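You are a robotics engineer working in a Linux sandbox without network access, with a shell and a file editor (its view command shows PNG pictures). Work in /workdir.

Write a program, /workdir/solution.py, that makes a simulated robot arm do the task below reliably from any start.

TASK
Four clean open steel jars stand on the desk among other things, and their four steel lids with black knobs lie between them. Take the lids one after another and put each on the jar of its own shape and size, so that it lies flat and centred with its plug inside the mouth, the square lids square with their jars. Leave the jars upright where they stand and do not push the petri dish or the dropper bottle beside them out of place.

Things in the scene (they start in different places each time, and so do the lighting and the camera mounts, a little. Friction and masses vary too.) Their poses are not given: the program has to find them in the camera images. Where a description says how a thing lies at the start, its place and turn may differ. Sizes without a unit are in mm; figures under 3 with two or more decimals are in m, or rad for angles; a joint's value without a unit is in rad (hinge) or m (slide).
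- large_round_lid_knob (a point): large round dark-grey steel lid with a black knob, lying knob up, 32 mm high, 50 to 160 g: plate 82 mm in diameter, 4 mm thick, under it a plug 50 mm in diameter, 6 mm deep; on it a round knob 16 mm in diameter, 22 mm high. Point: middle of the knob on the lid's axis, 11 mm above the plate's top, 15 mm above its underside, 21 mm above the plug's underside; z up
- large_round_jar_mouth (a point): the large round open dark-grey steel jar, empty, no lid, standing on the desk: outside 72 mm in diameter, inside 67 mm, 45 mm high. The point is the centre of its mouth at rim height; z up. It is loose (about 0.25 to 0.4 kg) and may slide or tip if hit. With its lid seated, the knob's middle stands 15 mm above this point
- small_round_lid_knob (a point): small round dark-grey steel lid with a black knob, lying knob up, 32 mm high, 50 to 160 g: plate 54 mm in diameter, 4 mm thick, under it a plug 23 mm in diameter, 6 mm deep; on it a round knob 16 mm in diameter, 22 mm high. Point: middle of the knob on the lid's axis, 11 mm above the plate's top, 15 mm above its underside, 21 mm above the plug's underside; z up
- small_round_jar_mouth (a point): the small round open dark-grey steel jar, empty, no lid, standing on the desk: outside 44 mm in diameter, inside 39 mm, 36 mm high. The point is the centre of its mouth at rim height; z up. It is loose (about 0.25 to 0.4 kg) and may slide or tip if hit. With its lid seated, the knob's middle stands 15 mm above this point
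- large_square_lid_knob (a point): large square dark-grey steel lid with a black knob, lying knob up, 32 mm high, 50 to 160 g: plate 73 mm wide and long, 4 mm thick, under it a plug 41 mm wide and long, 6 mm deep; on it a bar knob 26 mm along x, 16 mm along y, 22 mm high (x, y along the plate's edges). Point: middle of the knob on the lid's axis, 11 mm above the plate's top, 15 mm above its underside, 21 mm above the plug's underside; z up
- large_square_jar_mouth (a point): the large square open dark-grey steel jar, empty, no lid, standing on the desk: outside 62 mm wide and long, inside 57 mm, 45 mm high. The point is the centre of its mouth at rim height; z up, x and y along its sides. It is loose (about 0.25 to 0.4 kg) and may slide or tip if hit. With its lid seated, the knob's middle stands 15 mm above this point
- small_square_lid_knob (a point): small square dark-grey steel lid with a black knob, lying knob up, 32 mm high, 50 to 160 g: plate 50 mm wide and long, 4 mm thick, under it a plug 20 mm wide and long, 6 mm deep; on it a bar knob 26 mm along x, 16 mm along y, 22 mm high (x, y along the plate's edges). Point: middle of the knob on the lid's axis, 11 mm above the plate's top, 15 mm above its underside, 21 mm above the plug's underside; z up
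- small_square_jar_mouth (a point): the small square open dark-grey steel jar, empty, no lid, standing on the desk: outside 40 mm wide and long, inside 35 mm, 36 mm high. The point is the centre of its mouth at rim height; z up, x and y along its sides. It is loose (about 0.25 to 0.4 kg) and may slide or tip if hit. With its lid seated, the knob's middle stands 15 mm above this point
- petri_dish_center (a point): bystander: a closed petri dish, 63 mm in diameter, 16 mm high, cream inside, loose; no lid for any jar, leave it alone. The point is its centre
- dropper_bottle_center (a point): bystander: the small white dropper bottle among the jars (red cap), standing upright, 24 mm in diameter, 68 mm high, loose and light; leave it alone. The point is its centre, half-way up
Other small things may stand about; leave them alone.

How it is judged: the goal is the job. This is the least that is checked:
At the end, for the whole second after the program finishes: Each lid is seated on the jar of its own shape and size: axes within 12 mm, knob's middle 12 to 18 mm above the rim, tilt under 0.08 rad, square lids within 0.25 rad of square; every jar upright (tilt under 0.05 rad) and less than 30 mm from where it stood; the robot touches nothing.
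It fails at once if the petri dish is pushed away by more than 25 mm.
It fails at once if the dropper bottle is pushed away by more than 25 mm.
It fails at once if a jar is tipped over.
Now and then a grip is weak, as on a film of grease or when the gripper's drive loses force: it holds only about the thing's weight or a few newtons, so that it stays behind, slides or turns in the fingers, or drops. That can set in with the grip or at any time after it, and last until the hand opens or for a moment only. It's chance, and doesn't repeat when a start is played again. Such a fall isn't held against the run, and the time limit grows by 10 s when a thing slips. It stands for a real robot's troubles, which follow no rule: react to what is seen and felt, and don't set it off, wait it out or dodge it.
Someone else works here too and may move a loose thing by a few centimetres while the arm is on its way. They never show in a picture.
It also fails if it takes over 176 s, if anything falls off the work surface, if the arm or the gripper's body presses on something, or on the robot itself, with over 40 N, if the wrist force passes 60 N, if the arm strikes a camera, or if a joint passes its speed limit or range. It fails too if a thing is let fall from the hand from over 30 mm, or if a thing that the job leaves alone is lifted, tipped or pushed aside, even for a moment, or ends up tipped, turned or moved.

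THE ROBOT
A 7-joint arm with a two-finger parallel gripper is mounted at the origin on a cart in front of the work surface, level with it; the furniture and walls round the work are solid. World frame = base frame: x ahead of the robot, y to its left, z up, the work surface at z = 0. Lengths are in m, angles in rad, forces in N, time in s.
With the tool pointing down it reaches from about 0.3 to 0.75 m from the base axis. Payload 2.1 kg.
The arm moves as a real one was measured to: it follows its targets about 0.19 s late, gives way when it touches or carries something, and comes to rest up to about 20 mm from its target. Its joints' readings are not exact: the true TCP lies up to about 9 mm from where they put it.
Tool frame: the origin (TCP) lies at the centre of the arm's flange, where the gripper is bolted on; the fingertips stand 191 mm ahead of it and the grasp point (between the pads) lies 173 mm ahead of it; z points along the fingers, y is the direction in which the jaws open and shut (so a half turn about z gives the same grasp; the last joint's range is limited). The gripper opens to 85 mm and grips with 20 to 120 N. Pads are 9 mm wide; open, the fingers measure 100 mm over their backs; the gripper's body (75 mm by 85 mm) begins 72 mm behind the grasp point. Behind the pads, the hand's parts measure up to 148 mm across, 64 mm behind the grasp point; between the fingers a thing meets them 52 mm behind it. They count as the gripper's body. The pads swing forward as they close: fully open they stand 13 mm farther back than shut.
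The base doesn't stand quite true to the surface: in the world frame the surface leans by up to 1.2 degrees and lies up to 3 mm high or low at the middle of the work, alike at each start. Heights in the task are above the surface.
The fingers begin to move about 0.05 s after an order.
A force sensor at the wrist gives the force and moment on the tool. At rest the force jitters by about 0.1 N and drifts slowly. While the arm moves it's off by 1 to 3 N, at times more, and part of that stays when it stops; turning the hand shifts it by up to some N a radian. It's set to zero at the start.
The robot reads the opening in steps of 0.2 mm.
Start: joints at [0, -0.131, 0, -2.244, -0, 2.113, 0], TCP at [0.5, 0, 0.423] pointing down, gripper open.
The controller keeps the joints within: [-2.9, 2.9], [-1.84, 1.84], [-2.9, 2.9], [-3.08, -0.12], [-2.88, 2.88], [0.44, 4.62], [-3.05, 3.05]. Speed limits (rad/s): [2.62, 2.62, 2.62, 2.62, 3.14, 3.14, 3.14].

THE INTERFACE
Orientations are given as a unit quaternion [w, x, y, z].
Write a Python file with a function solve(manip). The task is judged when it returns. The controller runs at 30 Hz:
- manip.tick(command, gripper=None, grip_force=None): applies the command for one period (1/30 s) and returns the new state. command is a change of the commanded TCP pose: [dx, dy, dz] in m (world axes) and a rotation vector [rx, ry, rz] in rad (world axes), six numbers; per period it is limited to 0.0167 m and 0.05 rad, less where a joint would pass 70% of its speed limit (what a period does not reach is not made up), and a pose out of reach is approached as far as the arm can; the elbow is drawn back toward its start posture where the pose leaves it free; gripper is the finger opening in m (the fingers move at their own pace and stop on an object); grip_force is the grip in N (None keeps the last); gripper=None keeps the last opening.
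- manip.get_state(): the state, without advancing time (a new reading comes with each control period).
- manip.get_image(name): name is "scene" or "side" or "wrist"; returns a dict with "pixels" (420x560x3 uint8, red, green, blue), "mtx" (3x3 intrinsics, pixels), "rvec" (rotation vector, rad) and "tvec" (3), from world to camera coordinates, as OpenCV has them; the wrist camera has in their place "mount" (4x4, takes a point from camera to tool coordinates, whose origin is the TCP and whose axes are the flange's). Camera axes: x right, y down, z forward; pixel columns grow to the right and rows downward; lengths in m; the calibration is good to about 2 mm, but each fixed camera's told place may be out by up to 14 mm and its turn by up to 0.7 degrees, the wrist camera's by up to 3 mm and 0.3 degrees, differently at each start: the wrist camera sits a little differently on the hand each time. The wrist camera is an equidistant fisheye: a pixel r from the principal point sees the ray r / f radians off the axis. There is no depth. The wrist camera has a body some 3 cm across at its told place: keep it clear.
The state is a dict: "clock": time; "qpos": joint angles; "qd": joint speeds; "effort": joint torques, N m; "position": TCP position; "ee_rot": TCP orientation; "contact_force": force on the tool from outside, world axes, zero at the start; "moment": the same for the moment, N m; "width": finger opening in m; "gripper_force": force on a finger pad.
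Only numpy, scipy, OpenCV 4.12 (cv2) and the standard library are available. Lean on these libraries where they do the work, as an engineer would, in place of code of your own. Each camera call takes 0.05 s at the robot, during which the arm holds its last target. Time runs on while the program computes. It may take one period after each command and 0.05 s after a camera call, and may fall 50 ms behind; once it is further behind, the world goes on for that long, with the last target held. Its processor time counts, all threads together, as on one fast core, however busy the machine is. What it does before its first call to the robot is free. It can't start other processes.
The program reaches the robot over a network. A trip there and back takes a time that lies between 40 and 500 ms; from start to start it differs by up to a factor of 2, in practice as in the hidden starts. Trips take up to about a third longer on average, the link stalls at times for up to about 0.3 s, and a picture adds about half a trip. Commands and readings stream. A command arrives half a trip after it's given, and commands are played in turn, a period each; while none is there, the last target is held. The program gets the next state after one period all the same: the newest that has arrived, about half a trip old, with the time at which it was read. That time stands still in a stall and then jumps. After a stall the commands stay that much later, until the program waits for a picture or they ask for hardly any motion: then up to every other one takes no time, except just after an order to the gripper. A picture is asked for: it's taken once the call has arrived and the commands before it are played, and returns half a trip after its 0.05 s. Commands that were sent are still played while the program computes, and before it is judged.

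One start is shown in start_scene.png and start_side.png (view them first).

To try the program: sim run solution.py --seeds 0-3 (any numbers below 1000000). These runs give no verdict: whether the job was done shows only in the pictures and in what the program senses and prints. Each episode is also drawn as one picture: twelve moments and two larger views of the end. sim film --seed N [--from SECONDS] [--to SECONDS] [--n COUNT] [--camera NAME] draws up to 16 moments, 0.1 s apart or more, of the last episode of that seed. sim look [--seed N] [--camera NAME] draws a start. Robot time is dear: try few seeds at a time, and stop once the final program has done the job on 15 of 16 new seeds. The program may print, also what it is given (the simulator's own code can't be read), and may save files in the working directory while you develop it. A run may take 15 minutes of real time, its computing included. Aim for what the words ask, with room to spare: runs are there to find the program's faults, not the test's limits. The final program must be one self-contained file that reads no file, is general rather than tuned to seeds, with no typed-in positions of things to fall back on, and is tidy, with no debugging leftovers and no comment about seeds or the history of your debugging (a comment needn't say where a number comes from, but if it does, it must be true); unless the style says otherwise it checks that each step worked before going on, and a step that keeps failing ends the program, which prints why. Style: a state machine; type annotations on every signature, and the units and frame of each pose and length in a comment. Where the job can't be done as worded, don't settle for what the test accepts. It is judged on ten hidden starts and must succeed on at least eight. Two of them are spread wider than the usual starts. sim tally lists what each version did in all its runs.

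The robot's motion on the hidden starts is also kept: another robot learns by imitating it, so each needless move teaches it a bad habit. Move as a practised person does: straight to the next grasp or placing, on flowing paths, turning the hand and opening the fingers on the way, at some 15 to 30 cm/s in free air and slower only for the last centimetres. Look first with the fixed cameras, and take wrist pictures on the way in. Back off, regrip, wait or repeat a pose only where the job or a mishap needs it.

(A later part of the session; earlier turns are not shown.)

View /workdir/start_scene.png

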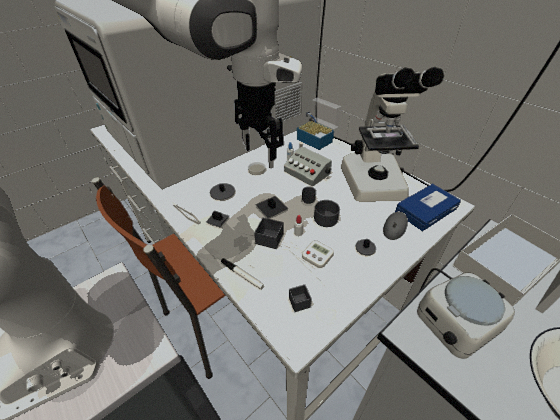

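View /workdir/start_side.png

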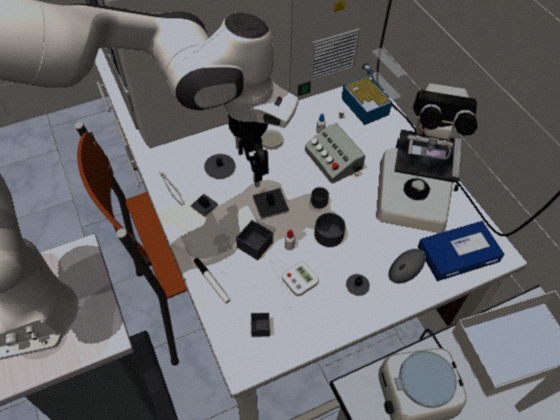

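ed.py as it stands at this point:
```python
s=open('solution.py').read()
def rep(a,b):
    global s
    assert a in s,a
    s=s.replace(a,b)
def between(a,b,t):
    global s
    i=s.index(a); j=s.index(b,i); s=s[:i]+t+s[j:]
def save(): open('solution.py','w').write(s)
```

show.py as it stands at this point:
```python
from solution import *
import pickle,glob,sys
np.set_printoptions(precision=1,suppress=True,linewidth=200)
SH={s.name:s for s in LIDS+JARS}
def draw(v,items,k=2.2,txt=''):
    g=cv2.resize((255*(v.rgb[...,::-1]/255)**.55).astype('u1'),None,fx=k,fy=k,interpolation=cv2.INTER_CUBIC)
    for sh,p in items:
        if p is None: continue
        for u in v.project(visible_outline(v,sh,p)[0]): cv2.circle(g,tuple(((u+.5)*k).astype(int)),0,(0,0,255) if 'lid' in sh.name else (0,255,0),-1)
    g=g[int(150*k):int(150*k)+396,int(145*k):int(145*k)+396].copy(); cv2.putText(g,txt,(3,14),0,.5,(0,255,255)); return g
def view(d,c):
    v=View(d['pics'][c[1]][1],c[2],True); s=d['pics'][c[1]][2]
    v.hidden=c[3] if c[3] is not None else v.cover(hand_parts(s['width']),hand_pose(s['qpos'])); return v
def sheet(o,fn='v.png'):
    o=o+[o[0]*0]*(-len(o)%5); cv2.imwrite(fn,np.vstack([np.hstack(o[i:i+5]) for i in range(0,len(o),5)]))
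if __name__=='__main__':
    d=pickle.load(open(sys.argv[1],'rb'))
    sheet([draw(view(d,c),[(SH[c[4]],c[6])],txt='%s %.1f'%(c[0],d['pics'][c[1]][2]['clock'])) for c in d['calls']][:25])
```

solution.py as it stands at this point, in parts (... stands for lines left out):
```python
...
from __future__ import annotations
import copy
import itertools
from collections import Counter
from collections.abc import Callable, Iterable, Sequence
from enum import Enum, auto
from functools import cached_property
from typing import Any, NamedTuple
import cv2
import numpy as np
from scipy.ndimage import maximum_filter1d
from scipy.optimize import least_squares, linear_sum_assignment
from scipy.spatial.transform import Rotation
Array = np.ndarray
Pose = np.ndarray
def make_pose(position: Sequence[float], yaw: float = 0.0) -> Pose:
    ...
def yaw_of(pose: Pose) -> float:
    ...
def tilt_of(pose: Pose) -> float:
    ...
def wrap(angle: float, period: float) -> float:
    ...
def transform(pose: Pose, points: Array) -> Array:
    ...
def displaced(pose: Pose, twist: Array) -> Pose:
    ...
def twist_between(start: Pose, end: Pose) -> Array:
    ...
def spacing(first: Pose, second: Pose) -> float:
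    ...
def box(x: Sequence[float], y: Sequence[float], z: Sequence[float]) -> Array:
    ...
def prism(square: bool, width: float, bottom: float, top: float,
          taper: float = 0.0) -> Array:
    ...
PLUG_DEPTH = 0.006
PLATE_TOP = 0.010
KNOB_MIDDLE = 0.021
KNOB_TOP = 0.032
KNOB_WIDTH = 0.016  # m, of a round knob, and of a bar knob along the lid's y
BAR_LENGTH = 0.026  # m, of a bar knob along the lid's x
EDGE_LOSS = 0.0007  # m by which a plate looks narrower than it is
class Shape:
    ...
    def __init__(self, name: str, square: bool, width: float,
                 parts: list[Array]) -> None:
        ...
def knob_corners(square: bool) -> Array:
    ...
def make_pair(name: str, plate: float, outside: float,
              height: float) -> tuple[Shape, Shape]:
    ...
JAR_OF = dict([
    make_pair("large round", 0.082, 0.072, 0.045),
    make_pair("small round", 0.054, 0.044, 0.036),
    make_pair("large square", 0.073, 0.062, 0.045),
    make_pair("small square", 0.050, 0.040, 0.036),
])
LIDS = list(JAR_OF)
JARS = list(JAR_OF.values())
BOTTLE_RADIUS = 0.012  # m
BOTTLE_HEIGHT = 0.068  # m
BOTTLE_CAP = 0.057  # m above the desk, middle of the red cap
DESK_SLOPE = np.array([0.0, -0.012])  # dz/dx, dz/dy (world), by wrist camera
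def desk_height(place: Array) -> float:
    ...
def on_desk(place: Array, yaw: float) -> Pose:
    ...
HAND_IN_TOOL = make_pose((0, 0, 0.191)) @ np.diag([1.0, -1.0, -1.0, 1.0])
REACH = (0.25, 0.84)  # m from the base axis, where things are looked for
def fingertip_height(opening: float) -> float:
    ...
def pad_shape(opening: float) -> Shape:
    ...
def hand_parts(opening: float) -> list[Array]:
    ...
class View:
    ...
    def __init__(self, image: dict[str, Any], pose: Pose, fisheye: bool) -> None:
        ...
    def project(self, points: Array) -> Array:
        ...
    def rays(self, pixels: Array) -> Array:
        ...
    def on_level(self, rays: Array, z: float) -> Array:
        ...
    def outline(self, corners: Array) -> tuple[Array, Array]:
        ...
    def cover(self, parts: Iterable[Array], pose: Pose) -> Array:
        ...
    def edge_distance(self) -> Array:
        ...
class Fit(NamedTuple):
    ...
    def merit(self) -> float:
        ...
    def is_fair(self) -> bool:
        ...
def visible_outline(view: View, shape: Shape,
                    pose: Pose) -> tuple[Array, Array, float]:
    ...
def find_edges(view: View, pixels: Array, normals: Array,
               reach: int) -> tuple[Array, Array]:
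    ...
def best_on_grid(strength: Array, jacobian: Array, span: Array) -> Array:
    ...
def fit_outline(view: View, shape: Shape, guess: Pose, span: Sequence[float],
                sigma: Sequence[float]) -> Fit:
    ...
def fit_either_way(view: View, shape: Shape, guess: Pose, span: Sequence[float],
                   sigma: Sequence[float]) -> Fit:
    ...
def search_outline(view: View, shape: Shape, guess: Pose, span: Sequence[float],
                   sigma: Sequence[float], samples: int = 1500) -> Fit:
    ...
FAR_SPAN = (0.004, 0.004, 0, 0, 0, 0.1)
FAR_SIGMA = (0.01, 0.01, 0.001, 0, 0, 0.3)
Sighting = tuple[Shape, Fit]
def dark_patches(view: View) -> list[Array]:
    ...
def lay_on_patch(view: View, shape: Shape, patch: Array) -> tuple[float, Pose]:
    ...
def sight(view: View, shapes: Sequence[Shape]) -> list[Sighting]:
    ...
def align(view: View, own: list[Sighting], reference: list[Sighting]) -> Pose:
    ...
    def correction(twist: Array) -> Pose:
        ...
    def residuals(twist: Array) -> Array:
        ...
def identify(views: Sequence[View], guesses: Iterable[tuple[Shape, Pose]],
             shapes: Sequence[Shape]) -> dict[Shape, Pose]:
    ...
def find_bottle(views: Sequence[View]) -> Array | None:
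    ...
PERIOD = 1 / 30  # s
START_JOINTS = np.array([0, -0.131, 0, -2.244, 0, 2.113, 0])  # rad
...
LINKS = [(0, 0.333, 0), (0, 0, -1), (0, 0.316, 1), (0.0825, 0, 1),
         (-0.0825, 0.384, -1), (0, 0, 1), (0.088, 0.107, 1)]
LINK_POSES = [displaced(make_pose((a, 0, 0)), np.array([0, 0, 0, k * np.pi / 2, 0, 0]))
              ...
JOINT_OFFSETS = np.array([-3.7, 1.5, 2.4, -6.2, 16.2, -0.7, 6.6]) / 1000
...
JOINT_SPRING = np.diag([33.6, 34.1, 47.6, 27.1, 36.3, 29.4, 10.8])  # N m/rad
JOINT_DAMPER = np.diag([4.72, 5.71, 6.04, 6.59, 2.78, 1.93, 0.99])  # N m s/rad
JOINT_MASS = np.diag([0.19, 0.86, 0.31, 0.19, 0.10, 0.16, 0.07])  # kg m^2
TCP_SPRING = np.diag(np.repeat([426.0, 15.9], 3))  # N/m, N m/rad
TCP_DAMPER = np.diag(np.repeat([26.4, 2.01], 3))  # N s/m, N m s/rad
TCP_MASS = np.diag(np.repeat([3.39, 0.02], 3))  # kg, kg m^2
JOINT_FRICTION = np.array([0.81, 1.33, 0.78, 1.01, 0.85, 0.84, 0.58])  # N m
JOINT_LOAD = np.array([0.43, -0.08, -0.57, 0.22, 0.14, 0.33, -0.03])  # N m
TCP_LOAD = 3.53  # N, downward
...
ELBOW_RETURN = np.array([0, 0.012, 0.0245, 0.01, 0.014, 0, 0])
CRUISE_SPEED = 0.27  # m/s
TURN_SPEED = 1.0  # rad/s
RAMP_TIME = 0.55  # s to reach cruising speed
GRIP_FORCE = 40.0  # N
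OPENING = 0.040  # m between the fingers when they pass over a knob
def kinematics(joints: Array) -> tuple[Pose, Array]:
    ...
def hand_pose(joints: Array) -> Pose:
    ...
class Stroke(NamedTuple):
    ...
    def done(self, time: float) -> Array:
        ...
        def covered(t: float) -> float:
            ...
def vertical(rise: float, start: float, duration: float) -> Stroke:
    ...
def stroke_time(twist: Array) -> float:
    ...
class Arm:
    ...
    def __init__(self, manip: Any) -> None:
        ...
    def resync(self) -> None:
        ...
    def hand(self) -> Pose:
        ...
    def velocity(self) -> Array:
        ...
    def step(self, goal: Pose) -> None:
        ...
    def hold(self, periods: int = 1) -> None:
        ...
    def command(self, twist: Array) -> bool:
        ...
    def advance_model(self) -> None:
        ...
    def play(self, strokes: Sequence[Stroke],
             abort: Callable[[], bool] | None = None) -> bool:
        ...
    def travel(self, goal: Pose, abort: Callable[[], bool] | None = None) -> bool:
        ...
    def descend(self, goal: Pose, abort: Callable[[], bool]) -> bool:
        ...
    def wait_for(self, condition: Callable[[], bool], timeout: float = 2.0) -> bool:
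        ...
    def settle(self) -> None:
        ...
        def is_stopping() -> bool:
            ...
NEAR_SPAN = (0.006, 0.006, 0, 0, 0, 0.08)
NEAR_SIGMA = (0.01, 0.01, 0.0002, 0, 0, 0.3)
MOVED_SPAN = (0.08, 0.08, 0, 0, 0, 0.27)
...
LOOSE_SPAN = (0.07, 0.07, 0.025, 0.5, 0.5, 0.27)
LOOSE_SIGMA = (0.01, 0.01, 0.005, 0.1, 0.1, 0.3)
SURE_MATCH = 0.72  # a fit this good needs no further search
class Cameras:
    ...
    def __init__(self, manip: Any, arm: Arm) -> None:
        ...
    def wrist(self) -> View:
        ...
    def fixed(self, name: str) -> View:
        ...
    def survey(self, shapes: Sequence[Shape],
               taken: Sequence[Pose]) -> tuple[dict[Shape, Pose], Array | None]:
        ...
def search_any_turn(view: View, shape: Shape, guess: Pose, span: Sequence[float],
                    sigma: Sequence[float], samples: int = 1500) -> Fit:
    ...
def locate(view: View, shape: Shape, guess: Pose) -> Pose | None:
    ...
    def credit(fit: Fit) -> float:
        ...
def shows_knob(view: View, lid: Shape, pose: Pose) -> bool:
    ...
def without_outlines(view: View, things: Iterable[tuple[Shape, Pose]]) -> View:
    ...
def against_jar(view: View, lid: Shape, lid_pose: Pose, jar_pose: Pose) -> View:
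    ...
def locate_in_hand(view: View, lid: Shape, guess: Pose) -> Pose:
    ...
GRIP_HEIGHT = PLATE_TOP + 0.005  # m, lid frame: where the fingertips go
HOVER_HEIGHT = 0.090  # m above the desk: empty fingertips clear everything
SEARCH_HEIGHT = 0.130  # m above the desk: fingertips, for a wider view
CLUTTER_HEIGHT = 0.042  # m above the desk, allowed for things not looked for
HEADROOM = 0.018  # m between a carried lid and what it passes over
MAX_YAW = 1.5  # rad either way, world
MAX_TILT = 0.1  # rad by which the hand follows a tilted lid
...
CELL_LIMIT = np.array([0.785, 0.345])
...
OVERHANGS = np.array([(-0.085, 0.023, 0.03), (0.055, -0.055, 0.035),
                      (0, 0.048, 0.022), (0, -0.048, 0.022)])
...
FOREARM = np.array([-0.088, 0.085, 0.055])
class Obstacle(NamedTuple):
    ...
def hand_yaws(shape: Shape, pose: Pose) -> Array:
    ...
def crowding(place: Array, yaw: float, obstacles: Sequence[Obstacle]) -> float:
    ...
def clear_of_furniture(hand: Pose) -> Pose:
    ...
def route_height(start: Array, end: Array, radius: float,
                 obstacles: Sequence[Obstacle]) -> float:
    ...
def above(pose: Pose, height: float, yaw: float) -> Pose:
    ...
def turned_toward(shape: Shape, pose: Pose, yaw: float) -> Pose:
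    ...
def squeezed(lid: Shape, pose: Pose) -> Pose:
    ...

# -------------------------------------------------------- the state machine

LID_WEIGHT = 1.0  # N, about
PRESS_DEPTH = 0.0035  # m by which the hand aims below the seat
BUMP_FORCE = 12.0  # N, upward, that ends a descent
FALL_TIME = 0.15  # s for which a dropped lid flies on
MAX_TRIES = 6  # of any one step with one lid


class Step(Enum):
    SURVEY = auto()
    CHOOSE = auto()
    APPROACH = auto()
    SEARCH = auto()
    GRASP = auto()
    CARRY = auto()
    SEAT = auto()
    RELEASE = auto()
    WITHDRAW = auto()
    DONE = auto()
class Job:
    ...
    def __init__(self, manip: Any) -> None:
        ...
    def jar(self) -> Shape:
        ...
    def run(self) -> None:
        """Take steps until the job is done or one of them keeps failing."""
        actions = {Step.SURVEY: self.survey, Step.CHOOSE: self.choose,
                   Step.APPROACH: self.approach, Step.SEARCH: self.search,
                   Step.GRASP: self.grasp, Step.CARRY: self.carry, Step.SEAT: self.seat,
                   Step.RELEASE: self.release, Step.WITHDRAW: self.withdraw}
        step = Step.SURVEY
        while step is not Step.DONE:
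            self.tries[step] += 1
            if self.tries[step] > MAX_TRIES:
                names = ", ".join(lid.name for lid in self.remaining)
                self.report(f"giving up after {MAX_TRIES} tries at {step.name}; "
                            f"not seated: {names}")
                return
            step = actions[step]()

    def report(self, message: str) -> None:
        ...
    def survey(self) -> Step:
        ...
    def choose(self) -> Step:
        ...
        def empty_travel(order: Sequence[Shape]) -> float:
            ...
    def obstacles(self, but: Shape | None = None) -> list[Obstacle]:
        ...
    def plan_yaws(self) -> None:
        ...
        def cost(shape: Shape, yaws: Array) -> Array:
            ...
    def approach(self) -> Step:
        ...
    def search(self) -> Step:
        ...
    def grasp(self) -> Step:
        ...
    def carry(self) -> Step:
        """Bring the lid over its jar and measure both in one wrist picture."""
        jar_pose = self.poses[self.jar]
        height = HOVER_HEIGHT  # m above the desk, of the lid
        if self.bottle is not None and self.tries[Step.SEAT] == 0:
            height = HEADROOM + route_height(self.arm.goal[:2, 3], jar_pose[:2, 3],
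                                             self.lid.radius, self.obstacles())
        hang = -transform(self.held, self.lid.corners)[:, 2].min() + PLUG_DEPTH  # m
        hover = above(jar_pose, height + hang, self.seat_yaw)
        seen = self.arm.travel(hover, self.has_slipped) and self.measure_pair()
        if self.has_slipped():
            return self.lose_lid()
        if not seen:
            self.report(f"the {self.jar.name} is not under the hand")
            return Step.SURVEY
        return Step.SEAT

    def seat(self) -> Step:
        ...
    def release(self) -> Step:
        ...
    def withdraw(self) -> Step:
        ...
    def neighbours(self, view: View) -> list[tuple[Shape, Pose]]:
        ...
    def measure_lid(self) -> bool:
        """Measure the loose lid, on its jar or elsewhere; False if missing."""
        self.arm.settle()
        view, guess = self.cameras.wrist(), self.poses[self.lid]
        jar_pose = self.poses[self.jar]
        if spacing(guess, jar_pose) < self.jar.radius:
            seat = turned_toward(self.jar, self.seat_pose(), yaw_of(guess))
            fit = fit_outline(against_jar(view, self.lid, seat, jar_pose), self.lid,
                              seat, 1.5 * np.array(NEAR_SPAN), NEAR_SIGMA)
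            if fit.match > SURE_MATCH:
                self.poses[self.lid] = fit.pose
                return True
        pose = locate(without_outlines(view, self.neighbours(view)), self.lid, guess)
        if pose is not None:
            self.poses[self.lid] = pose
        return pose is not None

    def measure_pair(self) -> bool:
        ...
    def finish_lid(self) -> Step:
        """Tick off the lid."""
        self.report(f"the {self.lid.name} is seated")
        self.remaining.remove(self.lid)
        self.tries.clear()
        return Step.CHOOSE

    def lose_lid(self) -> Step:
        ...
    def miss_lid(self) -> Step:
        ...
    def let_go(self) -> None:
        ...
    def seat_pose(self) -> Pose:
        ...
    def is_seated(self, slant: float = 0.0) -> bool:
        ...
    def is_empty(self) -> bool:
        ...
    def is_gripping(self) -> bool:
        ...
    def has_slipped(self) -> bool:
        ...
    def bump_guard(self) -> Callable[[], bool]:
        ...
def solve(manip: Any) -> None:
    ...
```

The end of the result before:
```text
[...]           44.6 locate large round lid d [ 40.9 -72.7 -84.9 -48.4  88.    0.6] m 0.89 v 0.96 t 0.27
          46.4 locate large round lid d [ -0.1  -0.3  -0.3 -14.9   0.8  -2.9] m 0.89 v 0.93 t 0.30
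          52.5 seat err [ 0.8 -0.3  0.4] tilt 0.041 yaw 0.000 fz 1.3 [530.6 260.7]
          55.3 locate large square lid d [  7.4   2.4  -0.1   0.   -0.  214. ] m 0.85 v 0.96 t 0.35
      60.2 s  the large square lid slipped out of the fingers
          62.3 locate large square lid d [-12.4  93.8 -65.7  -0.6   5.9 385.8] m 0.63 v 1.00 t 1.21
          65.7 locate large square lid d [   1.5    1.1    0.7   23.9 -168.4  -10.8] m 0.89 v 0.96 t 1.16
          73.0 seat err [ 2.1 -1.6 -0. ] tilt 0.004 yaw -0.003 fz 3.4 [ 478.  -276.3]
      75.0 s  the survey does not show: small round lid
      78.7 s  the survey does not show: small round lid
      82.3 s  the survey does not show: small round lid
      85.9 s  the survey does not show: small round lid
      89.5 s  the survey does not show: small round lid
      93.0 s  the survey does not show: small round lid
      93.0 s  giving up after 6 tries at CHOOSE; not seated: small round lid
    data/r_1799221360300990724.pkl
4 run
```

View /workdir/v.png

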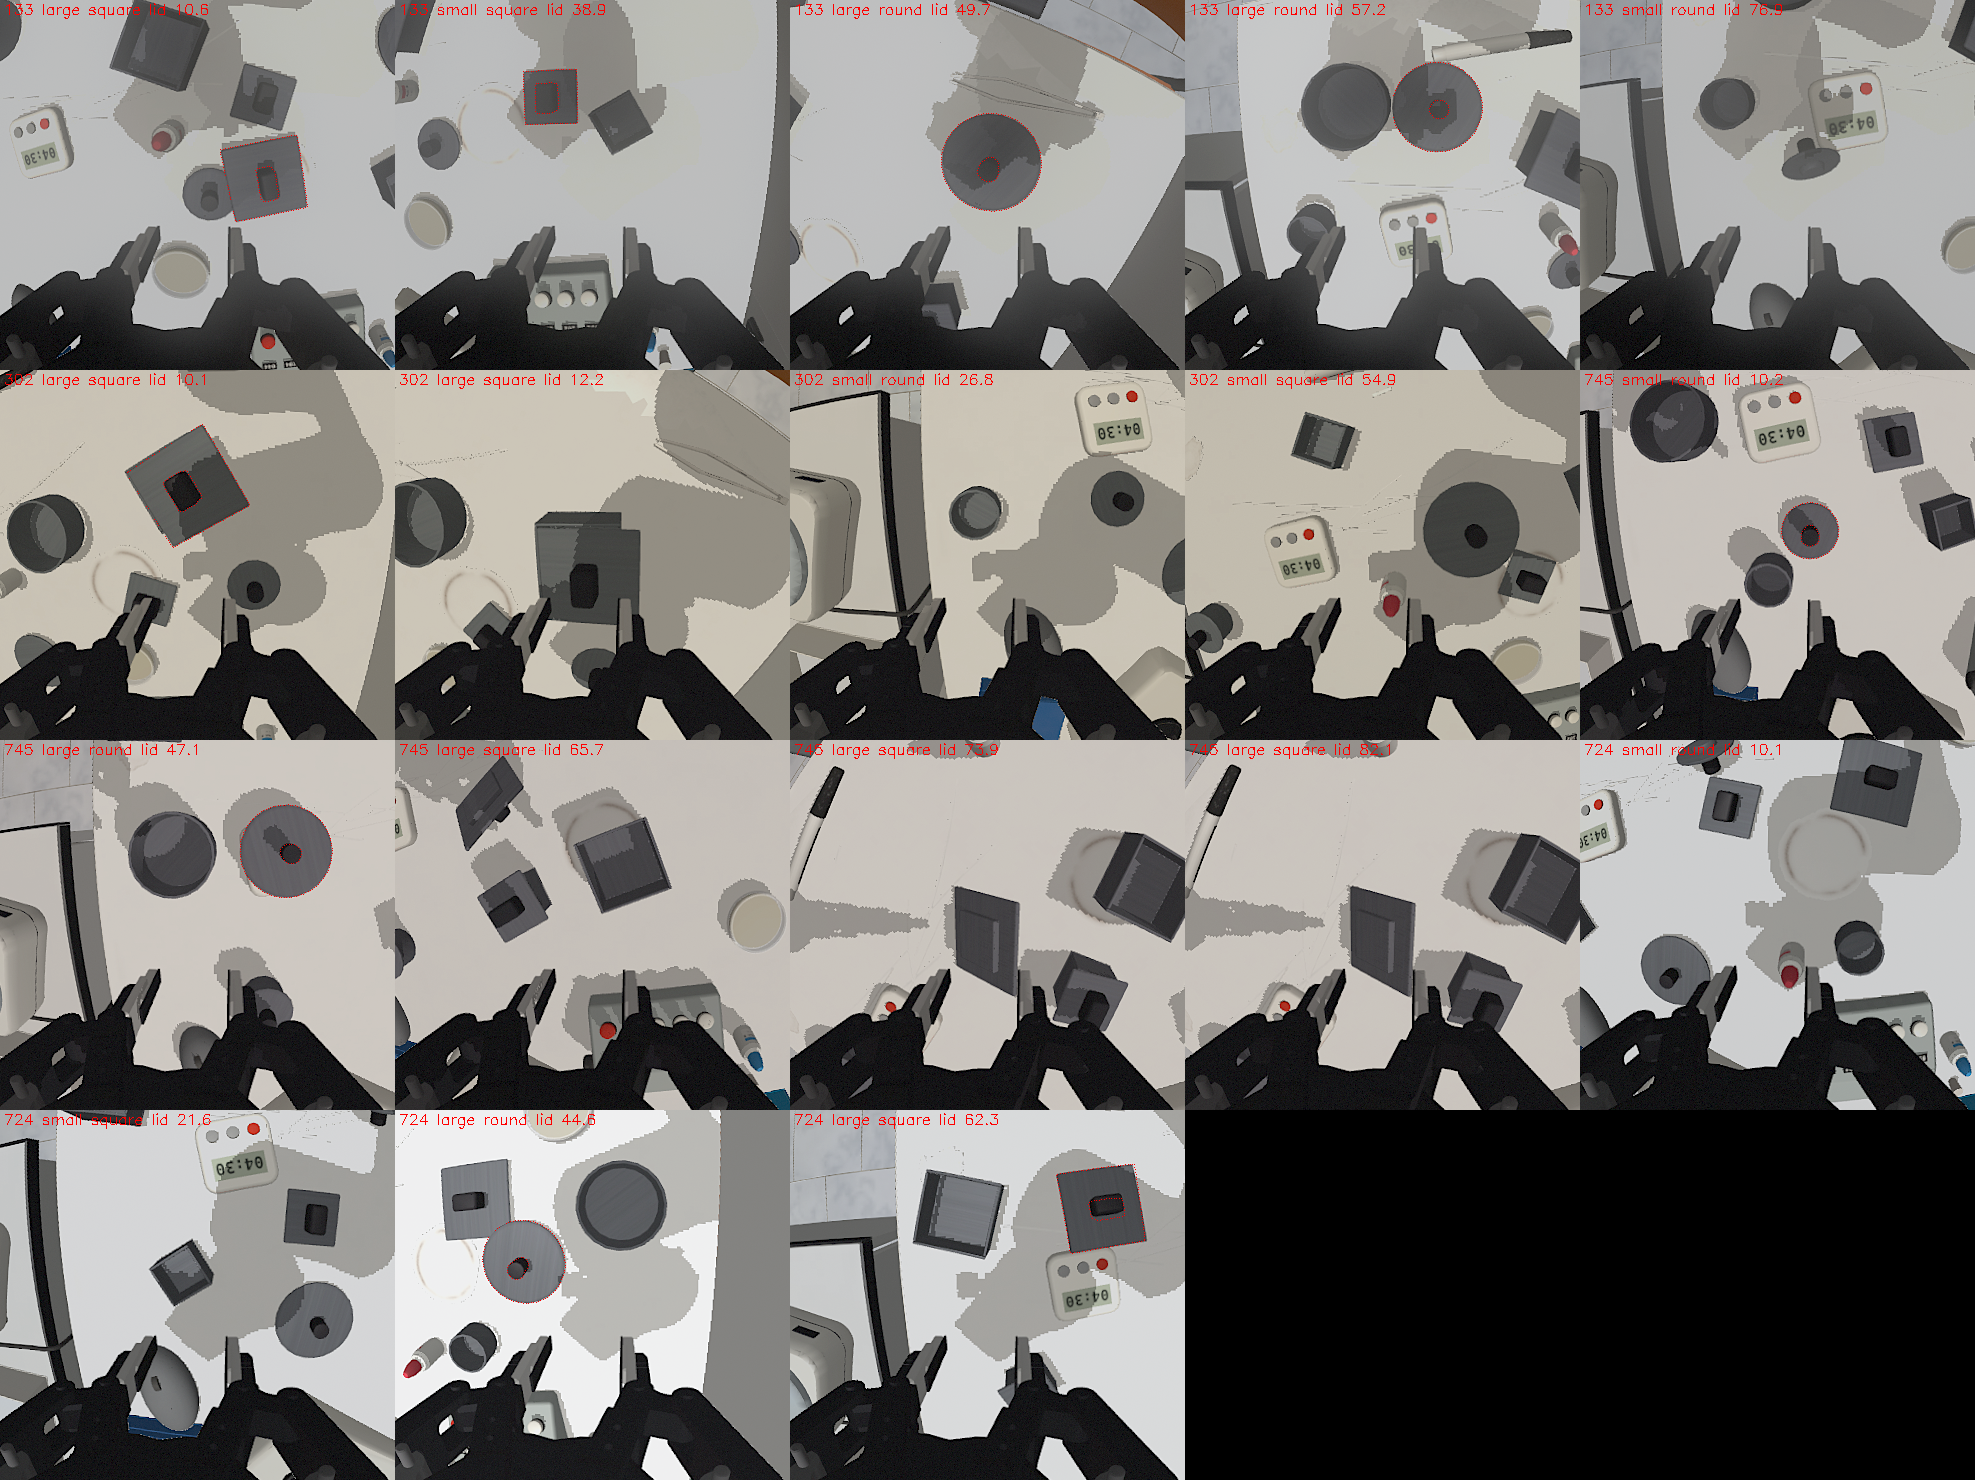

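```bash
cd /workdir; python3 - <<'E'
from ed import *
between("        jar_pose = self.poses[self.jar]\n        if spacing(guess","        pose = locate(without",'''        jar_pose = self.poses[self.jar]
        raised = []  # likely poses off the desk, each with its uncertainty
        if spacing(guess, jar_pose) < self.jar.radius:
            seat = turned_toward(self.jar, self.seat_pose(), yaw_of(guess))
            raised.append((seat, NEAR_SIGMA))
        if tilt_of(guess) > 0.04:
            raised.append((guess, LOOSE_SIGMA))
        for pose, sigma in raised:
            fit = fit_outline(against_jar(view, self.lid, pose, jar_pose), self.lid,
                              pose, NEAR_SPAN, sigma)
            if fit.match > SURE_MATCH and shows_knob(view, self.lid, fit.pose):
                self.poses[self.lid] = fit.pose
                return True
''')
rep('''            if self.tries[step] > MAX_TRIES:
''','''            if self.tries[step] > MAX_TRIES and step is not Step.CHOOSE:
''')
rep("MAX_TRIES = 6  # of any one step with one lid","MAX_TRIES = 6  # of any one step since the last lid was seated")
rep('''        self.report(f"the {self.lid.name} is seated")
''','''        offset = spacing(self.poses[self.lid], self.seat_pose())  # m
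        self.report(f"the {self.lid.name} is seated, {1000 * offset:.1f} mm off centre")
''')
save()
E
cat > t8.py <<'E'
from show import *
d=pickle.load(open('data/r_1799221341272612302.pkl','rb')); c=[c for c in d['calls'] if c[6] is None][0]
v=view(d,(*c[:3],None)); l=SH[c[4]]; f=fit_outline(against_jar(v,l,c[5],d['poses']['large square jar']),l,c[5],NEAR_SPAN,LOOSE_SIGMA); print(f[1:],twist_between(c[5],f.pose)*1e3,shows_knob(v,l,f.pose))
E
python3 t8.py; awk 'length>95' solution.py; wc solution.py; sed -n '/^# -* the cameras/,$p' solution.py
```

```text
(0.8153266087237254, 0.5144230769230769) [ 0.3 -0.2 -1.5 17.3 -0.9 -9.8] True
 1347  7659 62356 solution.py
# -------------------------------------------------------------- the cameras

# Twists for a thing on the desk, seen from close by.
NEAR_SPAN = (0.006, 0.006, 0, 0, 0, 0.08)
NEAR_SIGMA = (0.01, 0.01, 0.0002, 0, 0, 0.3)
MOVED_SPAN = (0.08, 0.08, 0, 0, 0, 0.27)
# Twists for a lid that may lie at any height and tilt.
LOOSE_SPAN = (0.07, 0.07, 0.025, 0.5, 0.5, 0.27)
LOOSE_SIGMA = (0.01, 0.01, 0.005, 0.1, 0.1, 0.3)
SURE_MATCH = 0.72  # a fit this good needs no further search


class Cameras:
    """Takes pictures, corrects the cameras' told poses and finds the things."""

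    def __init__(self, manip: Any, arm: Arm) -> None:
        self.manip = manip
        self.arm = arm
        self.mount: Pose | None = None  # wrist camera to hand frame
        self.corrections: dict[str, Pose] = {}  # fixed cameras, world to world

    def wrist(self) -> View:
        """A wrist picture from a standing arm. The first one also calibrates
        the camera's mount on the finger pads."""
        image = self.manip.get_image("wrist")
        self.arm.resync()
        opening, hand = self.arm.state["width"], self.arm.hand()
        if self.mount is None:
            self.mount = np.linalg.inv(HAND_IN_TOOL) @ image["mount"]
            pads = fit_outline(View(image, self.mount, True), pad_shape(opening),
                               np.eye(4), (0.006, 0.005, 0, 0, 0, 0),
                               (0.002, 0.002, 0.0015, 0, 0, 0))
            if pads.is_fair():
                self.mount = np.linalg.inv(pads.pose) @ self.mount
        view = View(image, hand @ self.mount, True)
        view.hidden = view.cover(hand_parts(opening), hand)
        return view

    def fixed(self, name: str) -> View:
        """A picture from a fixed camera."""
        image = self.manip.get_image(name)
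        world_in_camera = displaced(np.eye(4), np.append(image["tvec"], image["rvec"]))
        correction = self.corrections.get(name, np.eye(4))
        return View(image, correction @ np.linalg.inv(world_in_camera), False)

    def survey(self, shapes: Sequence[Shape],
               taken: Sequence[Pose]) -> tuple[dict[Shape, Pose], Array | None]:
        """Poses of those shapes that are found on the desk, away from the
        `taken` places, and x, y (m, world) of the bottle if it is seen."""
        fixed = {name: self.fixed(name) for name in ("side", "scene")}
        views = [self.wrist(), *fixed.values()]
        reference = sight(views[0], shapes)
        guesses = [(shape, fit.pose) for shape, fit in reference]
        for name, view in fixed.items():
            own, correction = sight(view, shapes), np.eye(4)
            if name not in self.corrections:
                correction = self.corrections[name] = align(view, own, reference)
                view.pose = correction @ view.pose
            for shape, fit in own:
                place = (correction @ fit.pose)[:3, 3]
                place = view.on_level(place - view.pose[:3, 3], desk_height(place))
                guesses.append((shape, on_desk(place, yaw_of(fit.pose))))
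        free = [(shape, pose) for shape, pose in guesses
                if all(spacing(pose, other) > 0.04 for other in taken)]
        found = {shape: on_desk(pose[:3, 3], yaw_of(pose))
                 for shape, pose in identify(views, free, shapes).items()}
        return found, find_bottle(views)


def search_any_turn(view: View, shape: Shape, guess: Pose, span: Sequence[float],
                    sigma: Sequence[float], samples: int = 1500) -> Fit:
    """Like `search_outline`, for a thing that may have been turned at will."""
    period = np.pi if shape in LIDS else np.pi / 2
    turns = np.arange(0, period, np.pi / 6) if shape.square else [0.0]
    return max((search_outline(view, shape, guess @ make_pose((0, 0, 0), turn),
                               span, sigma, samples) for turn in turns), key=Fit.merit)


def locate(view: View, shape: Shape, guess: Pose) -> Pose | None:
    """A thing's pose in a close wrist picture: where it is expected, else
    moved on the desk, else (a lid) lying on something. None if not found."""
    def credit(fit: Fit) -> float:
        if shape in LIDS and not (fit.visible > 0.45 and shows_knob(view, shape, fit.pose)):
            return 0.0
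        return fit.match * fit.is_fair()

    standing = on_desk(guess[:3, 3], yaw_of(guess))
    searches = [(standing, MOVED_SPAN, NEAR_SIGMA, 2000)]
    if shape in LIDS:
        raised = standing @ make_pose((0, 0, LOOSE_SPAN[2]))
        searches.append((raised, LOOSE_SPAN, LOOSE_SIGMA, 8000))
    best = fit_either_way(view, shape, standing, NEAR_SPAN, NEAR_SIGMA)
    for search in searches:
        if credit(best) < SURE_MATCH:
            fit = search_any_turn(view, shape, *search)
            if credit(fit) > credit(best) + 0.08:
                best = fit
    return best.pose if credit(best) else None


def shows_knob(view: View, lid: Shape, pose: Pose) -> bool:
    """Whether there is a knob where a lid at `pose` would have it."""
    knob = Shape("knob", lid.square, KNOB_WIDTH, lid.parts[1:])
    fit = fit_outline(view, knob, pose, np.zeros(6), (0.0005, 0.0005, 0, 0, 0, 0))
    return fit.match * fit.visible > 0.3


def without_outlines(view: View, things: Iterable[tuple[Shape, Pose]]) -> View:
    """The view without the edges that these things account for."""
    masked = copy.copy(view)
    masked.hidden = view.hidden.copy()
    for shape, pose in things:
        points, _ = view.outline(transform(pose, shape.parts[0]))
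        cv2.polylines(masked.hidden, [np.int32(np.round(view.project(points)))], True, 1, 3)
    return masked


def against_jar(view: View, lid: Shape, lid_pose: Pose, jar_pose: Pose) -> View:
    """The view without the part where the lid's plate has its equally dark jar
    behind it, and so shows no edge."""
    knob = cv2.dilate(view.cover(lid.parts[1:], lid_pose), np.ones((15, 15), np.uint8))
    masked = copy.copy(view)
    masked.hidden = view.hidden | (view.cover(JAR_OF[lid].parts, jar_pose) & ~knob)
    return masked


def locate_in_hand(view: View, lid: Shape, guess: Pose) -> Pose:
    """The pose of a held lid: as gripped, else slid down, else also tilted.
    Height and tilt show only weakly, so the simpler account is preferred."""
    fit = fit_outline(view, lid, guess, (0.002, 0.002, 0, 0, 0, 0.04),
                      (0.002, 0.002, 0.0002, 0, 0, 0.05))
    slid = fit_outline(view, lid, guess @ make_pose((0, 0, -0.006)),
                       (0.002, 0.001, 0.010, 0, 0, 0), (0.002, 0.002, 0.01, 0, 0, 0.05))
    if slid.match > fit.match + 0.05:
        fit = slid
    if not fit.is_fair():
        tilted = search_outline(view, lid, guess, (0.012, 0.012, 0.015, 0.4, 0.4, 0.2),
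                                LOOSE_SIGMA, 3000)
        if tilted.match > SURE_MATCH:
            fit = tilted
    return fit.pose if fit.is_fair() else guess


# ------------------------------------------------------ choosing hand poses

GRIP_HEIGHT = PLATE_TOP + 0.005  # m, lid frame: where the fingertips go
HOVER_HEIGHT = 0.090  # m above the desk: empty fingertips clear everything
SEARCH_HEIGHT = 0.130  # m above the desk: fingertips, for a wider view
CLUTTER_HEIGHT = 0.042  # m above the desk, allowed for things not looked for
HEADROOM = 0.018  # m between a carried lid and what it passes over
MAX_YAW = 1.5  # rad either way, world
MAX_TILT = 0.1  # rad by which the hand follows a tilted lid
# Fixed furniture (microscope, cabinet) begins just beyond this x, y (m, world).
CELL_LIMIT = np.array([0.785, 0.345])
# What sticks out round the hand: x, y (m, hand frame) and radius (m) of the
# camera, the wrist's handle and the two knuckles.
OVERHANGS = np.array([(-0.085, 0.023, 0.03), (0.055, -0.055, 0.035),
                      (0, 0.048, 0.022), (0, -0.048, 0.022)])
# The forearm's bulge likewise, with x pointing away from the base.
FOREARM = np.array([-0.088, 0.085, 0.055])


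class Obstacle(NamedTuple):
    """An upright cylinder round a thing that stands on the desk."""

    centre: Array  # x, y in m, world
    radius: float  # m
    height: float  # m


def hand_yaws(shape: Shape, pose: Pose) -> Array:
    """Hand yaws (rad, world) that are square with a thing, if that matters."""
    if not shape.square:
        return np.linspace(-MAX_YAW, MAX_YAW, 31)
    yaws = wrap(yaw_of(pose), np.pi / 2) + np.array([-1, 0, 1]) * np.pi / 2
    return yaws[np.abs(yaws) <= MAX_YAW]


def crowding(place: Array, yaw: float, obstacles: Sequence[Obstacle]) -> float:
    """How far (m) a hand lowered at `place` (m, world) with this `yaw` (rad)
    intrudes on the room to be kept round furniture and obstacles."""
    turn = make_pose((0, 0, 0), yaw)[:2, :2]
    reach = place[:2] + OVERHANGS[:, :2] @ turn.T + OVERHANGS[:, 2:]
    fingers = place[:2] + np.outer([-0.035, 0.035], turn[:, 1])
    gap = min((np.linalg.norm(fingers - centre, axis=1).min() - radius
               for centre, radius, _ in obstacles), default=np.inf)
    return max((reach - CELL_LIMIT).max() + 0.01, 0.0) + max(0.035 - gap, 0.0)


def clear_of_furniture(hand: Pose) -> Pose:
    """The hand pose with no more than MAX_TILT, then leaning away from the
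    cabinet if hand or forearm would come too close to it."""
    tilt = tilt_of(hand)
    if tilt > MAX_TILT:
        righting = np.cross(hand[:3, 2], [0, 0, 1]) * (tilt - MAX_TILT) / np.sin(tilt)
        hand = displaced(hand, np.append(np.zeros(3), righting))
    hand_reach = (OVERHANGS[:, :2] @ hand[1, :2] + OVERHANGS[:, 2]).max()
    forearm = make_pose((0, 0, 0), np.arctan2(hand[1, 3], hand[0, 3]))
    forearm_reach = FOREARM[:2] @ forearm[1, :2] + FOREARM[2]
    room = CELL_LIMIT[1] - hand[1, 3]
    lean = max((hand_reach - room) / 0.12, (forearm_reach - room) / 0.30)  # over heights
    return displaced(hand, np.array([0, 0, 0, np.clip(lean + hand[1, 2], 0, 0.25), 0, 0]))


def route_height(start: Array, end: Array, radius: float,
                 obstacles: Sequence[Obstacle]) -> float:
    """Height (m above the desk) of the tallest thing near the straight way of
    a lid of this `radius` (m) between two places (x, y in m, world)."""
    way, heights = end - start, [CLUTTER_HEIGHT]
    for obstacle in obstacles:
        offset = obstacle.centre - start
        along = np.clip(offset @ way / (way @ way + 1e-9), 0, 1)
        if np.linalg.norm(offset - along * way) < radius + obstacle.radius + 0.025:
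            heights.append(obstacle.height)
    return max(heights)


def above(pose: Pose, height: float, yaw: float) -> Pose:
    """A hand pose over a thing, `height` (m) above the desk."""
    return clear_of_furniture(on_desk(pose[:3, 3], yaw) @ make_pose((0, 0, height)))


def turned_toward(shape: Shape, pose: Pose, yaw: float) -> Pose:
    """The thing's pose turned, as its symmetry allows, closest to `yaw` (rad)."""
    turn = yaw - yaw_of(pose)
    return pose @ make_pose((0, 0, 0), turn - shape.square * wrap(turn, np.pi / 2))


def squeezed(lid: Shape, pose: Pose) -> Pose:
    """A lid's pose (hand frame) once the pads have centred and righted it."""
    yaw = yaw_of(pose)
    upright = make_pose((pose[0, 3], 0, pose[2, 3]),
                        yaw - lid.square * wrap(yaw, np.pi / 2))
    return displaced(upright, np.array([0, 0, 0, 0, np.arcsin(pose[0, 2]), 0]))


# -------------------------------------------------------- the state machine

LID_WEIGHT = 1.0  # N, about
PRESS_DEPTH = 0.0035  # m by which the hand aims below the seat
BUMP_FORCE = 12.0  # N, upward, that ends a descent
FALL_TIME = 0.15  # s for which a dropped lid flies on
MAX_TRIES = 6  # of any one step since the last lid was seated


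class Step(Enum):
    SURVEY = auto()
    CHOOSE = auto()
    APPROACH = auto()
    SEARCH = auto()
    GRASP = auto()
    CARRY = auto()
    SEAT = auto()
    RELEASE = auto()
    WITHDRAW = auto()
    DONE = auto()


class Job:
    """One method for each step; each checks its result and names the next."""

    def __init__(self, manip: Any) -> None:
        self.arm = Arm(manip)
        self.cameras = Cameras(manip, self.arm)
        self.home = self.arm.hand()
        self.poses: dict[Shape, Pose] = {}  # where each thing was last seen
        self.bottle: Array | None = None  # x, y in m, world
        self.remaining = list(LIDS)
        self.lid = LIDS[0]  # the one being dealt with
        self.held: Pose | None = None  # that lid in the hand frame
        self.lid_velocity = np.zeros(2)  # m/s, world x and y, when last held
        self.grasp_yaw = self.seat_yaw = 0.0  # rad, world, of the hand
        self.sits_well = False  # the held lid, on its jar
        self.tries: Counter[Step] = Counter()

    @property
    def jar(self) -> Shape:
        """The jar for the lid being dealt with."""
        return JAR_OF[self.lid]

    def run(self) -> None:
        """Take steps until the job is done or one of them keeps failing."""
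        actions = {Step.SURVEY: self.survey, Step.CHOOSE: self.choose,
                   Step.APPROACH: self.approach, Step.SEARCH: self.search,
                   Step.GRASP: self.grasp, Step.CARRY: self.carry, Step.SEAT: self.seat,
                   Step.RELEASE: self.release, Step.WITHDRAW: self.withdraw}
        step = Step.SURVEY
        while step is not Step.DONE:
            self.tries[step] += 1
            if self.tries[step] > MAX_TRIES and step is not Step.CHOOSE:
                names = ", ".join(lid.name for lid in self.remaining)
                self.report(f"giving up after {MAX_TRIES} tries at {step.name}; "
                            f"not seated: {names}")
                return
            step = actions[step]()

    def report(self, message: str) -> None:
        """Print a message with the robot's time."""
        print(f"{self.arm.state['clock']:6.1f} s  {message}")

    def survey(self) -> Step:
        """Find the things with all cameras; from elsewhere if that failed."""
        if self.tries[Step.SURVEY] > 1:
            side = (-1) ** self.tries[Step.SURVEY]
            self.arm.travel(self.home @ make_pose((0.04, -0.12 * side, 0)))
            self.arm.settle()
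        lids = [lid for lid in self.remaining if self.held is None or lid is not self.lid]
        shapes = lids + [JAR_OF[lid] for lid in self.remaining]
        closed = [self.poses[JAR_OF[lid]] for lid in LIDS if lid not in self.remaining]
        found, bottle = self.cameras.survey(shapes, closed)
        self.poses.update(found)
        if bottle is not None:
            self.bottle = bottle
        missing = [shape.name for shape in shapes if shape not in found]
        if missing:
            self.report(f"the survey does not show: {', '.join(missing)}")
        else:
            self.tries[Step.SURVEY] = 0
        return Step.CHOOSE if self.held is None else Step.CARRY

    def choose(self) -> Step:
        """Take the lid that starts the shortest round of those left."""
        ready = [lid for lid in self.remaining
                 if lid in self.poses and JAR_OF[lid] in self.poses]
        if not ready:
            return Step.SURVEY if self.remaining else Step.WITHDRAW

        def empty_travel(order: Sequence[Shape]) -> float:
            starts = [self.arm.goal] + [self.poses[JAR_OF[lid]] for lid in order]
            return sum(spacing(start, self.poses[lid]) for start, lid in zip(starts, order))

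        self.lid = min(itertools.permutations(ready), key=empty_travel)[0]
        return Step.APPROACH

    def obstacles(self, but: Shape | None = None) -> list[Obstacle]:
        """The bottle and the jars, open or closed, as far as they are known."""
        found = [Obstacle(self.poses[jar][:2, 3], lid.radius,
                          jar.height + (lid not in self.remaining) * (KNOB_TOP - PLUG_DEPTH))
                 for lid, jar in JAR_OF.items() if jar is not but and jar in self.poses]
        if self.bottle is not None:
            found.append(Obstacle(self.bottle, BOTTLE_RADIUS, BOTTLE_HEIGHT))
        return found

    def plan_yaws(self) -> None:
        """Pick the hand's yaws at lid and jar: roomy, with little turning, and
        across a bar knob if possible."""
        def cost(shape: Shape, yaws: Array) -> Array:
            place = self.poses[shape][:3, 3]
            obstacles = self.obstacles(but=shape)
            return (150 * np.array([crowding(place, yaw, obstacles) for yaw in yaws])
                    + 0.6 * (yaws - np.arctan2(place[1], place[0]))**2)

        lid_pose = self.poses[self.lid]
        grasps = hand_yaws(self.lid, lid_pose)
        seats = hand_yaws(self.jar, self.poses[self.jar])
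        grasp_cost = (cost(self.lid, grasps) + np.abs(grasps - yaw_of(self.arm.goal))
                      + 3.0 * self.lid.square * np.sin(grasps - yaw_of(lid_pose))**2)
        total = grasp_cost[:, None] + np.abs(grasps[:, None] - seats) + cost(self.jar, seats)
        row, column = np.unravel_index(total.argmin(), total.shape)
        self.grasp_yaw, self.seat_yaw = grasps[row], seats[column]

    def approach(self) -> Step:
        """Go over the lid and measure it with the wrist camera."""
        self.plan_yaws()
        expected = self.poses[self.lid]
        self.arm.travel(above(expected, HOVER_HEIGHT, self.grasp_yaw))
        if not self.measure_lid():
            return self.miss_lid()
        if self.is_seated():
            return self.finish_lid()
        shift = spacing(expected, self.poses[self.lid])
        if shift > 0.01:
            self.report(f"the {self.lid.name} lies {1000 * shift:.0f} mm from where it was")
            self.plan_yaws()
        return Step.GRASP if shift < 0.05 else Step.APPROACH

    def search(self) -> Step:
        """Look down from higher up on the place where the lid fell."""
        over = above(self.poses[self.lid], SEARCH_HEIGHT, 0.0)
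        over[0, 3] = min(over[0, 3] + 0.06, CELL_LIMIT[0] - 0.12)
        self.arm.travel(clear_of_furniture(over))
        if not self.measure_lid():
            return self.miss_lid()
        return self.finish_lid() if self.is_seated() else Step.APPROACH

    def grasp(self) -> Step:
        """Go down round the knob, close, and check the width that is held."""
        arm, pose = self.arm, self.poses[self.lid]
        knob = turned_toward(self.lid, pose, self.grasp_yaw) @ make_pose((0, 0, KNOB_MIDDLE))
        hand = clear_of_furniture(knob)
        slope = abs(hand[:3, 1] @ pose[:3, 2])  # of the plate, from finger to finger
        hand = hand @ make_pose((0, 0, GRIP_HEIGHT - KNOB_MIDDLE + slope * OPENING / 2))
        if not arm.descend(hand, self.bump_guard()):
            self.report(f"the fingers met something over the {self.lid.name}")
            return Step.APPROACH
        arm.opening = 0.0
        arm.wait_for(lambda: self.is_empty() or self.is_gripping())
        if self.is_empty() or arm.state["width"] > BAR_LENGTH + 0.004:
            self.report(f"the fingers missed the knob of the {self.lid.name}")
            self.let_go()
            return Step.APPROACH
        arm.resync()
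        self.held = squeezed(self.lid, np.linalg.inv(arm.hand()) @ pose)
        arm.payload = LID_WEIGHT
        return Step.CARRY

    def carry(self) -> Step:
        """Bring the lid over its jar and measure both in one wrist picture."""
        jar_pose = self.poses[self.jar]
        height = HOVER_HEIGHT  # m above the desk, of the lid
        if self.bottle is not None and self.tries[Step.SEAT] == 0:
            height = HEADROOM + route_height(self.arm.goal[:2, 3], jar_pose[:2, 3],
                                             self.lid.radius, self.obstacles())
        hang = -transform(self.held, self.lid.corners)[:, 2].min() + PLUG_DEPTH  # m
        hover = above(jar_pose, height + hang, self.seat_yaw)
        seen = self.arm.travel(hover, self.has_slipped) and self.measure_pair()
        if self.has_slipped():
            return self.lose_lid()
        if not seen:
            self.report(f"the {self.jar.name} is not under the hand")
            return Step.SURVEY
        return Step.SEAT

    def seat(self) -> Step:
        """Lower the lid into the mouth and check in a picture that it sits."""
        arm, bumped = self.arm, self.bump_guard()
        seat = turned_toward(self.jar, self.seat_pose(), yaw_of(arm.hand() @ self.held))
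        hand = clear_of_furniture(seat @ np.linalg.inv(self.held))
        slant = tilt_of(np.linalg.inv(seat) @ hand @ self.held)  # rad, lid to rim
        hand[:3, 3] += (seat - hand @ self.held)[:3, 3]
        hand[2, 3] += slant * self.jar.width / 2 - PRESS_DEPTH
        arm.descend(hand, lambda: self.has_slipped() or bumped())
        seen = not self.has_slipped() and self.measure_pair()
        if self.has_slipped():
            return self.lose_lid()
        self.sits_well = seen and self.is_seated(slant=min(slant, MAX_TILT))
        # A lid that hangs askew, or twice stops just high, settles when let go.
        may_settle = slant > MAX_TILT or self.tries[Step.SEAT] > 1
        if self.sits_well or (may_settle and self.is_seated(slant=slant + 0.3)):
            return Step.RELEASE
        self.report(f"the {self.lid.name} did not go into the mouth")
        return Step.CARRY

    def release(self) -> Step:
        """Stop pressing, let go, and check that the fingers have opened.
        A lid that was not seen to sit well is looked at again."""
        arm, gripped = self.arm, self.arm.state["width"]
        self.let_go()
        arm.play([vertical(0.001, 0.0, 0.15)])
        if not arm.wait_for(lambda: arm.state["width"] > gripped + 0.003):
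            self.report("the fingers do not open")
            return Step.RELEASE
        return self.finish_lid() if self.sits_well else Step.APPROACH

    def withdraw(self) -> Step:
        """Lift the hand clear of the last lid."""
        self.arm.play([vertical(0.06, 0.0, 0.7)])
        self.arm.settle()
        self.report("all four jars are closed")
        return Step.DONE

    def neighbours(self, view: View) -> list[tuple[Shape, Pose]]:
        """The known things below the wrist camera, other than the lid."""
        return [(shape, pose) for shape, pose in self.poses.items()
                if shape is not self.lid and spacing(pose, view.pose) < 0.25]

    def measure_lid(self) -> bool:
        """Measure the loose lid, on its jar or elsewhere; False if missing."""
        self.arm.settle()
        view, guess = self.cameras.wrist(), self.poses[self.lid]
        jar_pose = self.poses[self.jar]
        raised = []  # likely poses off the desk, each with its uncertainty
        if spacing(guess, jar_pose) < self.jar.radius:
            seat = turned_toward(self.jar, self.seat_pose(), yaw_of(guess))
            raised.append((seat, NEAR_SIGMA))
        if tilt_of(guess) > 0.04:
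            raised.append((guess, LOOSE_SIGMA))
        for pose, sigma in raised:
            fit = fit_outline(against_jar(view, self.lid, pose, jar_pose), self.lid,
                              pose, NEAR_SPAN, sigma)
            if fit.match > SURE_MATCH and shows_knob(view, self.lid, fit.pose):
                self.poses[self.lid] = fit.pose
                return True
        pose = locate(without_outlines(view, self.neighbours(view)), self.lid, guess)
        if pose is not None:
            self.poses[self.lid] = pose
        return pose is not None

    def measure_pair(self) -> bool:
        """Measure the held lid and its jar; False if either is missing."""
        self.arm.settle()
        view = self.cameras.wrist()
        if self.has_slipped():
            return False
        for shape, pose in self.neighbours(view):
            if shape is not self.jar:
                view.hidden = view.cover(shape.parts, pose)
        lid_pose, jar_pose = self.poses[self.lid], self.poses[self.jar]
        lid_pose = locate_in_hand(against_jar(view, self.lid, lid_pose, jar_pose),
                                  self.lid, lid_pose)
        self.held = np.linalg.inv(self.arm.hand()) @ lid_pose
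        view.hidden = view.cover(self.lid.parts, lid_pose)
        self.poses[self.lid] = lid_pose
        jar_pose = locate(view, self.jar, jar_pose)
        if jar_pose is None:
            return False
        self.poses[self.jar] = jar_pose
        return True

    def finish_lid(self) -> Step:
        """Tick off the lid."""
        offset = spacing(self.poses[self.lid], self.seat_pose())  # m
        self.report(f"the {self.lid.name} is seated, {1000 * offset:.1f} mm off centre")
        self.remaining.remove(self.lid)
        self.tries.clear()
        return Step.CHOOSE

    def lose_lid(self) -> Step:
        """Go back for a lid that has left the fingers."""
        self.report(f"the {self.lid.name} slipped out of the fingers")
        self.let_go()
        pose = self.poses[self.lid]
        pose[:2, 3] += FALL_TIME * self.lid_velocity
        pose[:2, 3] = np.minimum(pose[:2, 3], CELL_LIMIT - self.lid.radius)
        return Step.APPROACH if pose[2, 3] < 0.03 else Step.SEARCH

    def miss_lid(self) -> Step:
        """Forget where the lid was thought to be, and look for it afresh."""
        self.report(f"the {self.lid.name} does not lie knob up under the hand")
        del self.poses[self.lid]
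        return Step.SURVEY

    def let_go(self) -> None:
        """Open the fingers with the next command."""
        self.arm.opening, self.arm.payload, self.held = OPENING, 0.0, None

    def seat_pose(self) -> Pose:
        """The pose of the lid when it lies on its jar."""
        return self.poses[self.jar] @ make_pose((0, 0, self.jar.height - PLUG_DEPTH))

    def is_seated(self, slant: float = 0.0) -> bool:
        """Whether the lid was last seen flat, centred and square on its jar,
        but for a `slant` (rad) at which the hand may hold it."""
        error = np.linalg.inv(self.seat_pose()) @ self.poses[self.lid]  # seat frame
        return bool(np.linalg.norm(error[:2, 3]) < 0.005
                    and -0.0045 < error[2, 3] < 0.0045 + slant * self.jar.radius
                    and tilt_of(error) < 0.06 + slant
                    and self.lid.square * abs(wrap(yaw_of(error), np.pi / 2)) < 0.1)

    def is_empty(self) -> bool:
        """Whether the fingers have closed further than any knob allows."""
        return self.arm.state["width"] < KNOB_WIDTH / 2

    def is_gripping(self) -> bool:
        """Whether the fingers press on something of a knob's size."""
        state = self.arm.state
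        return state["width"] < BAR_LENGTH + 0.004 and state["gripper_force"] > 10.0

    def has_slipped(self) -> bool:
        """Whether the lid has left the fingers; until then, note where it is."""
        if self.is_empty():
            return True
        self.poses[self.lid] = self.arm.hand() @ self.held
        self.lid_velocity = self.arm.velocity()[:2]
        return False

    def bump_guard(self) -> Callable[[], bool]:
        """A test for whether something now pushes up on the hand."""
        rest = self.arm.state["contact_force"][2]
        return lambda: self.arm.state["contact_force"][2] - rest > BUMP_FORCE


def solve(manip: Any) -> None:
    """Put each of the four lids on its jar."""
    Job(manip).run()
```

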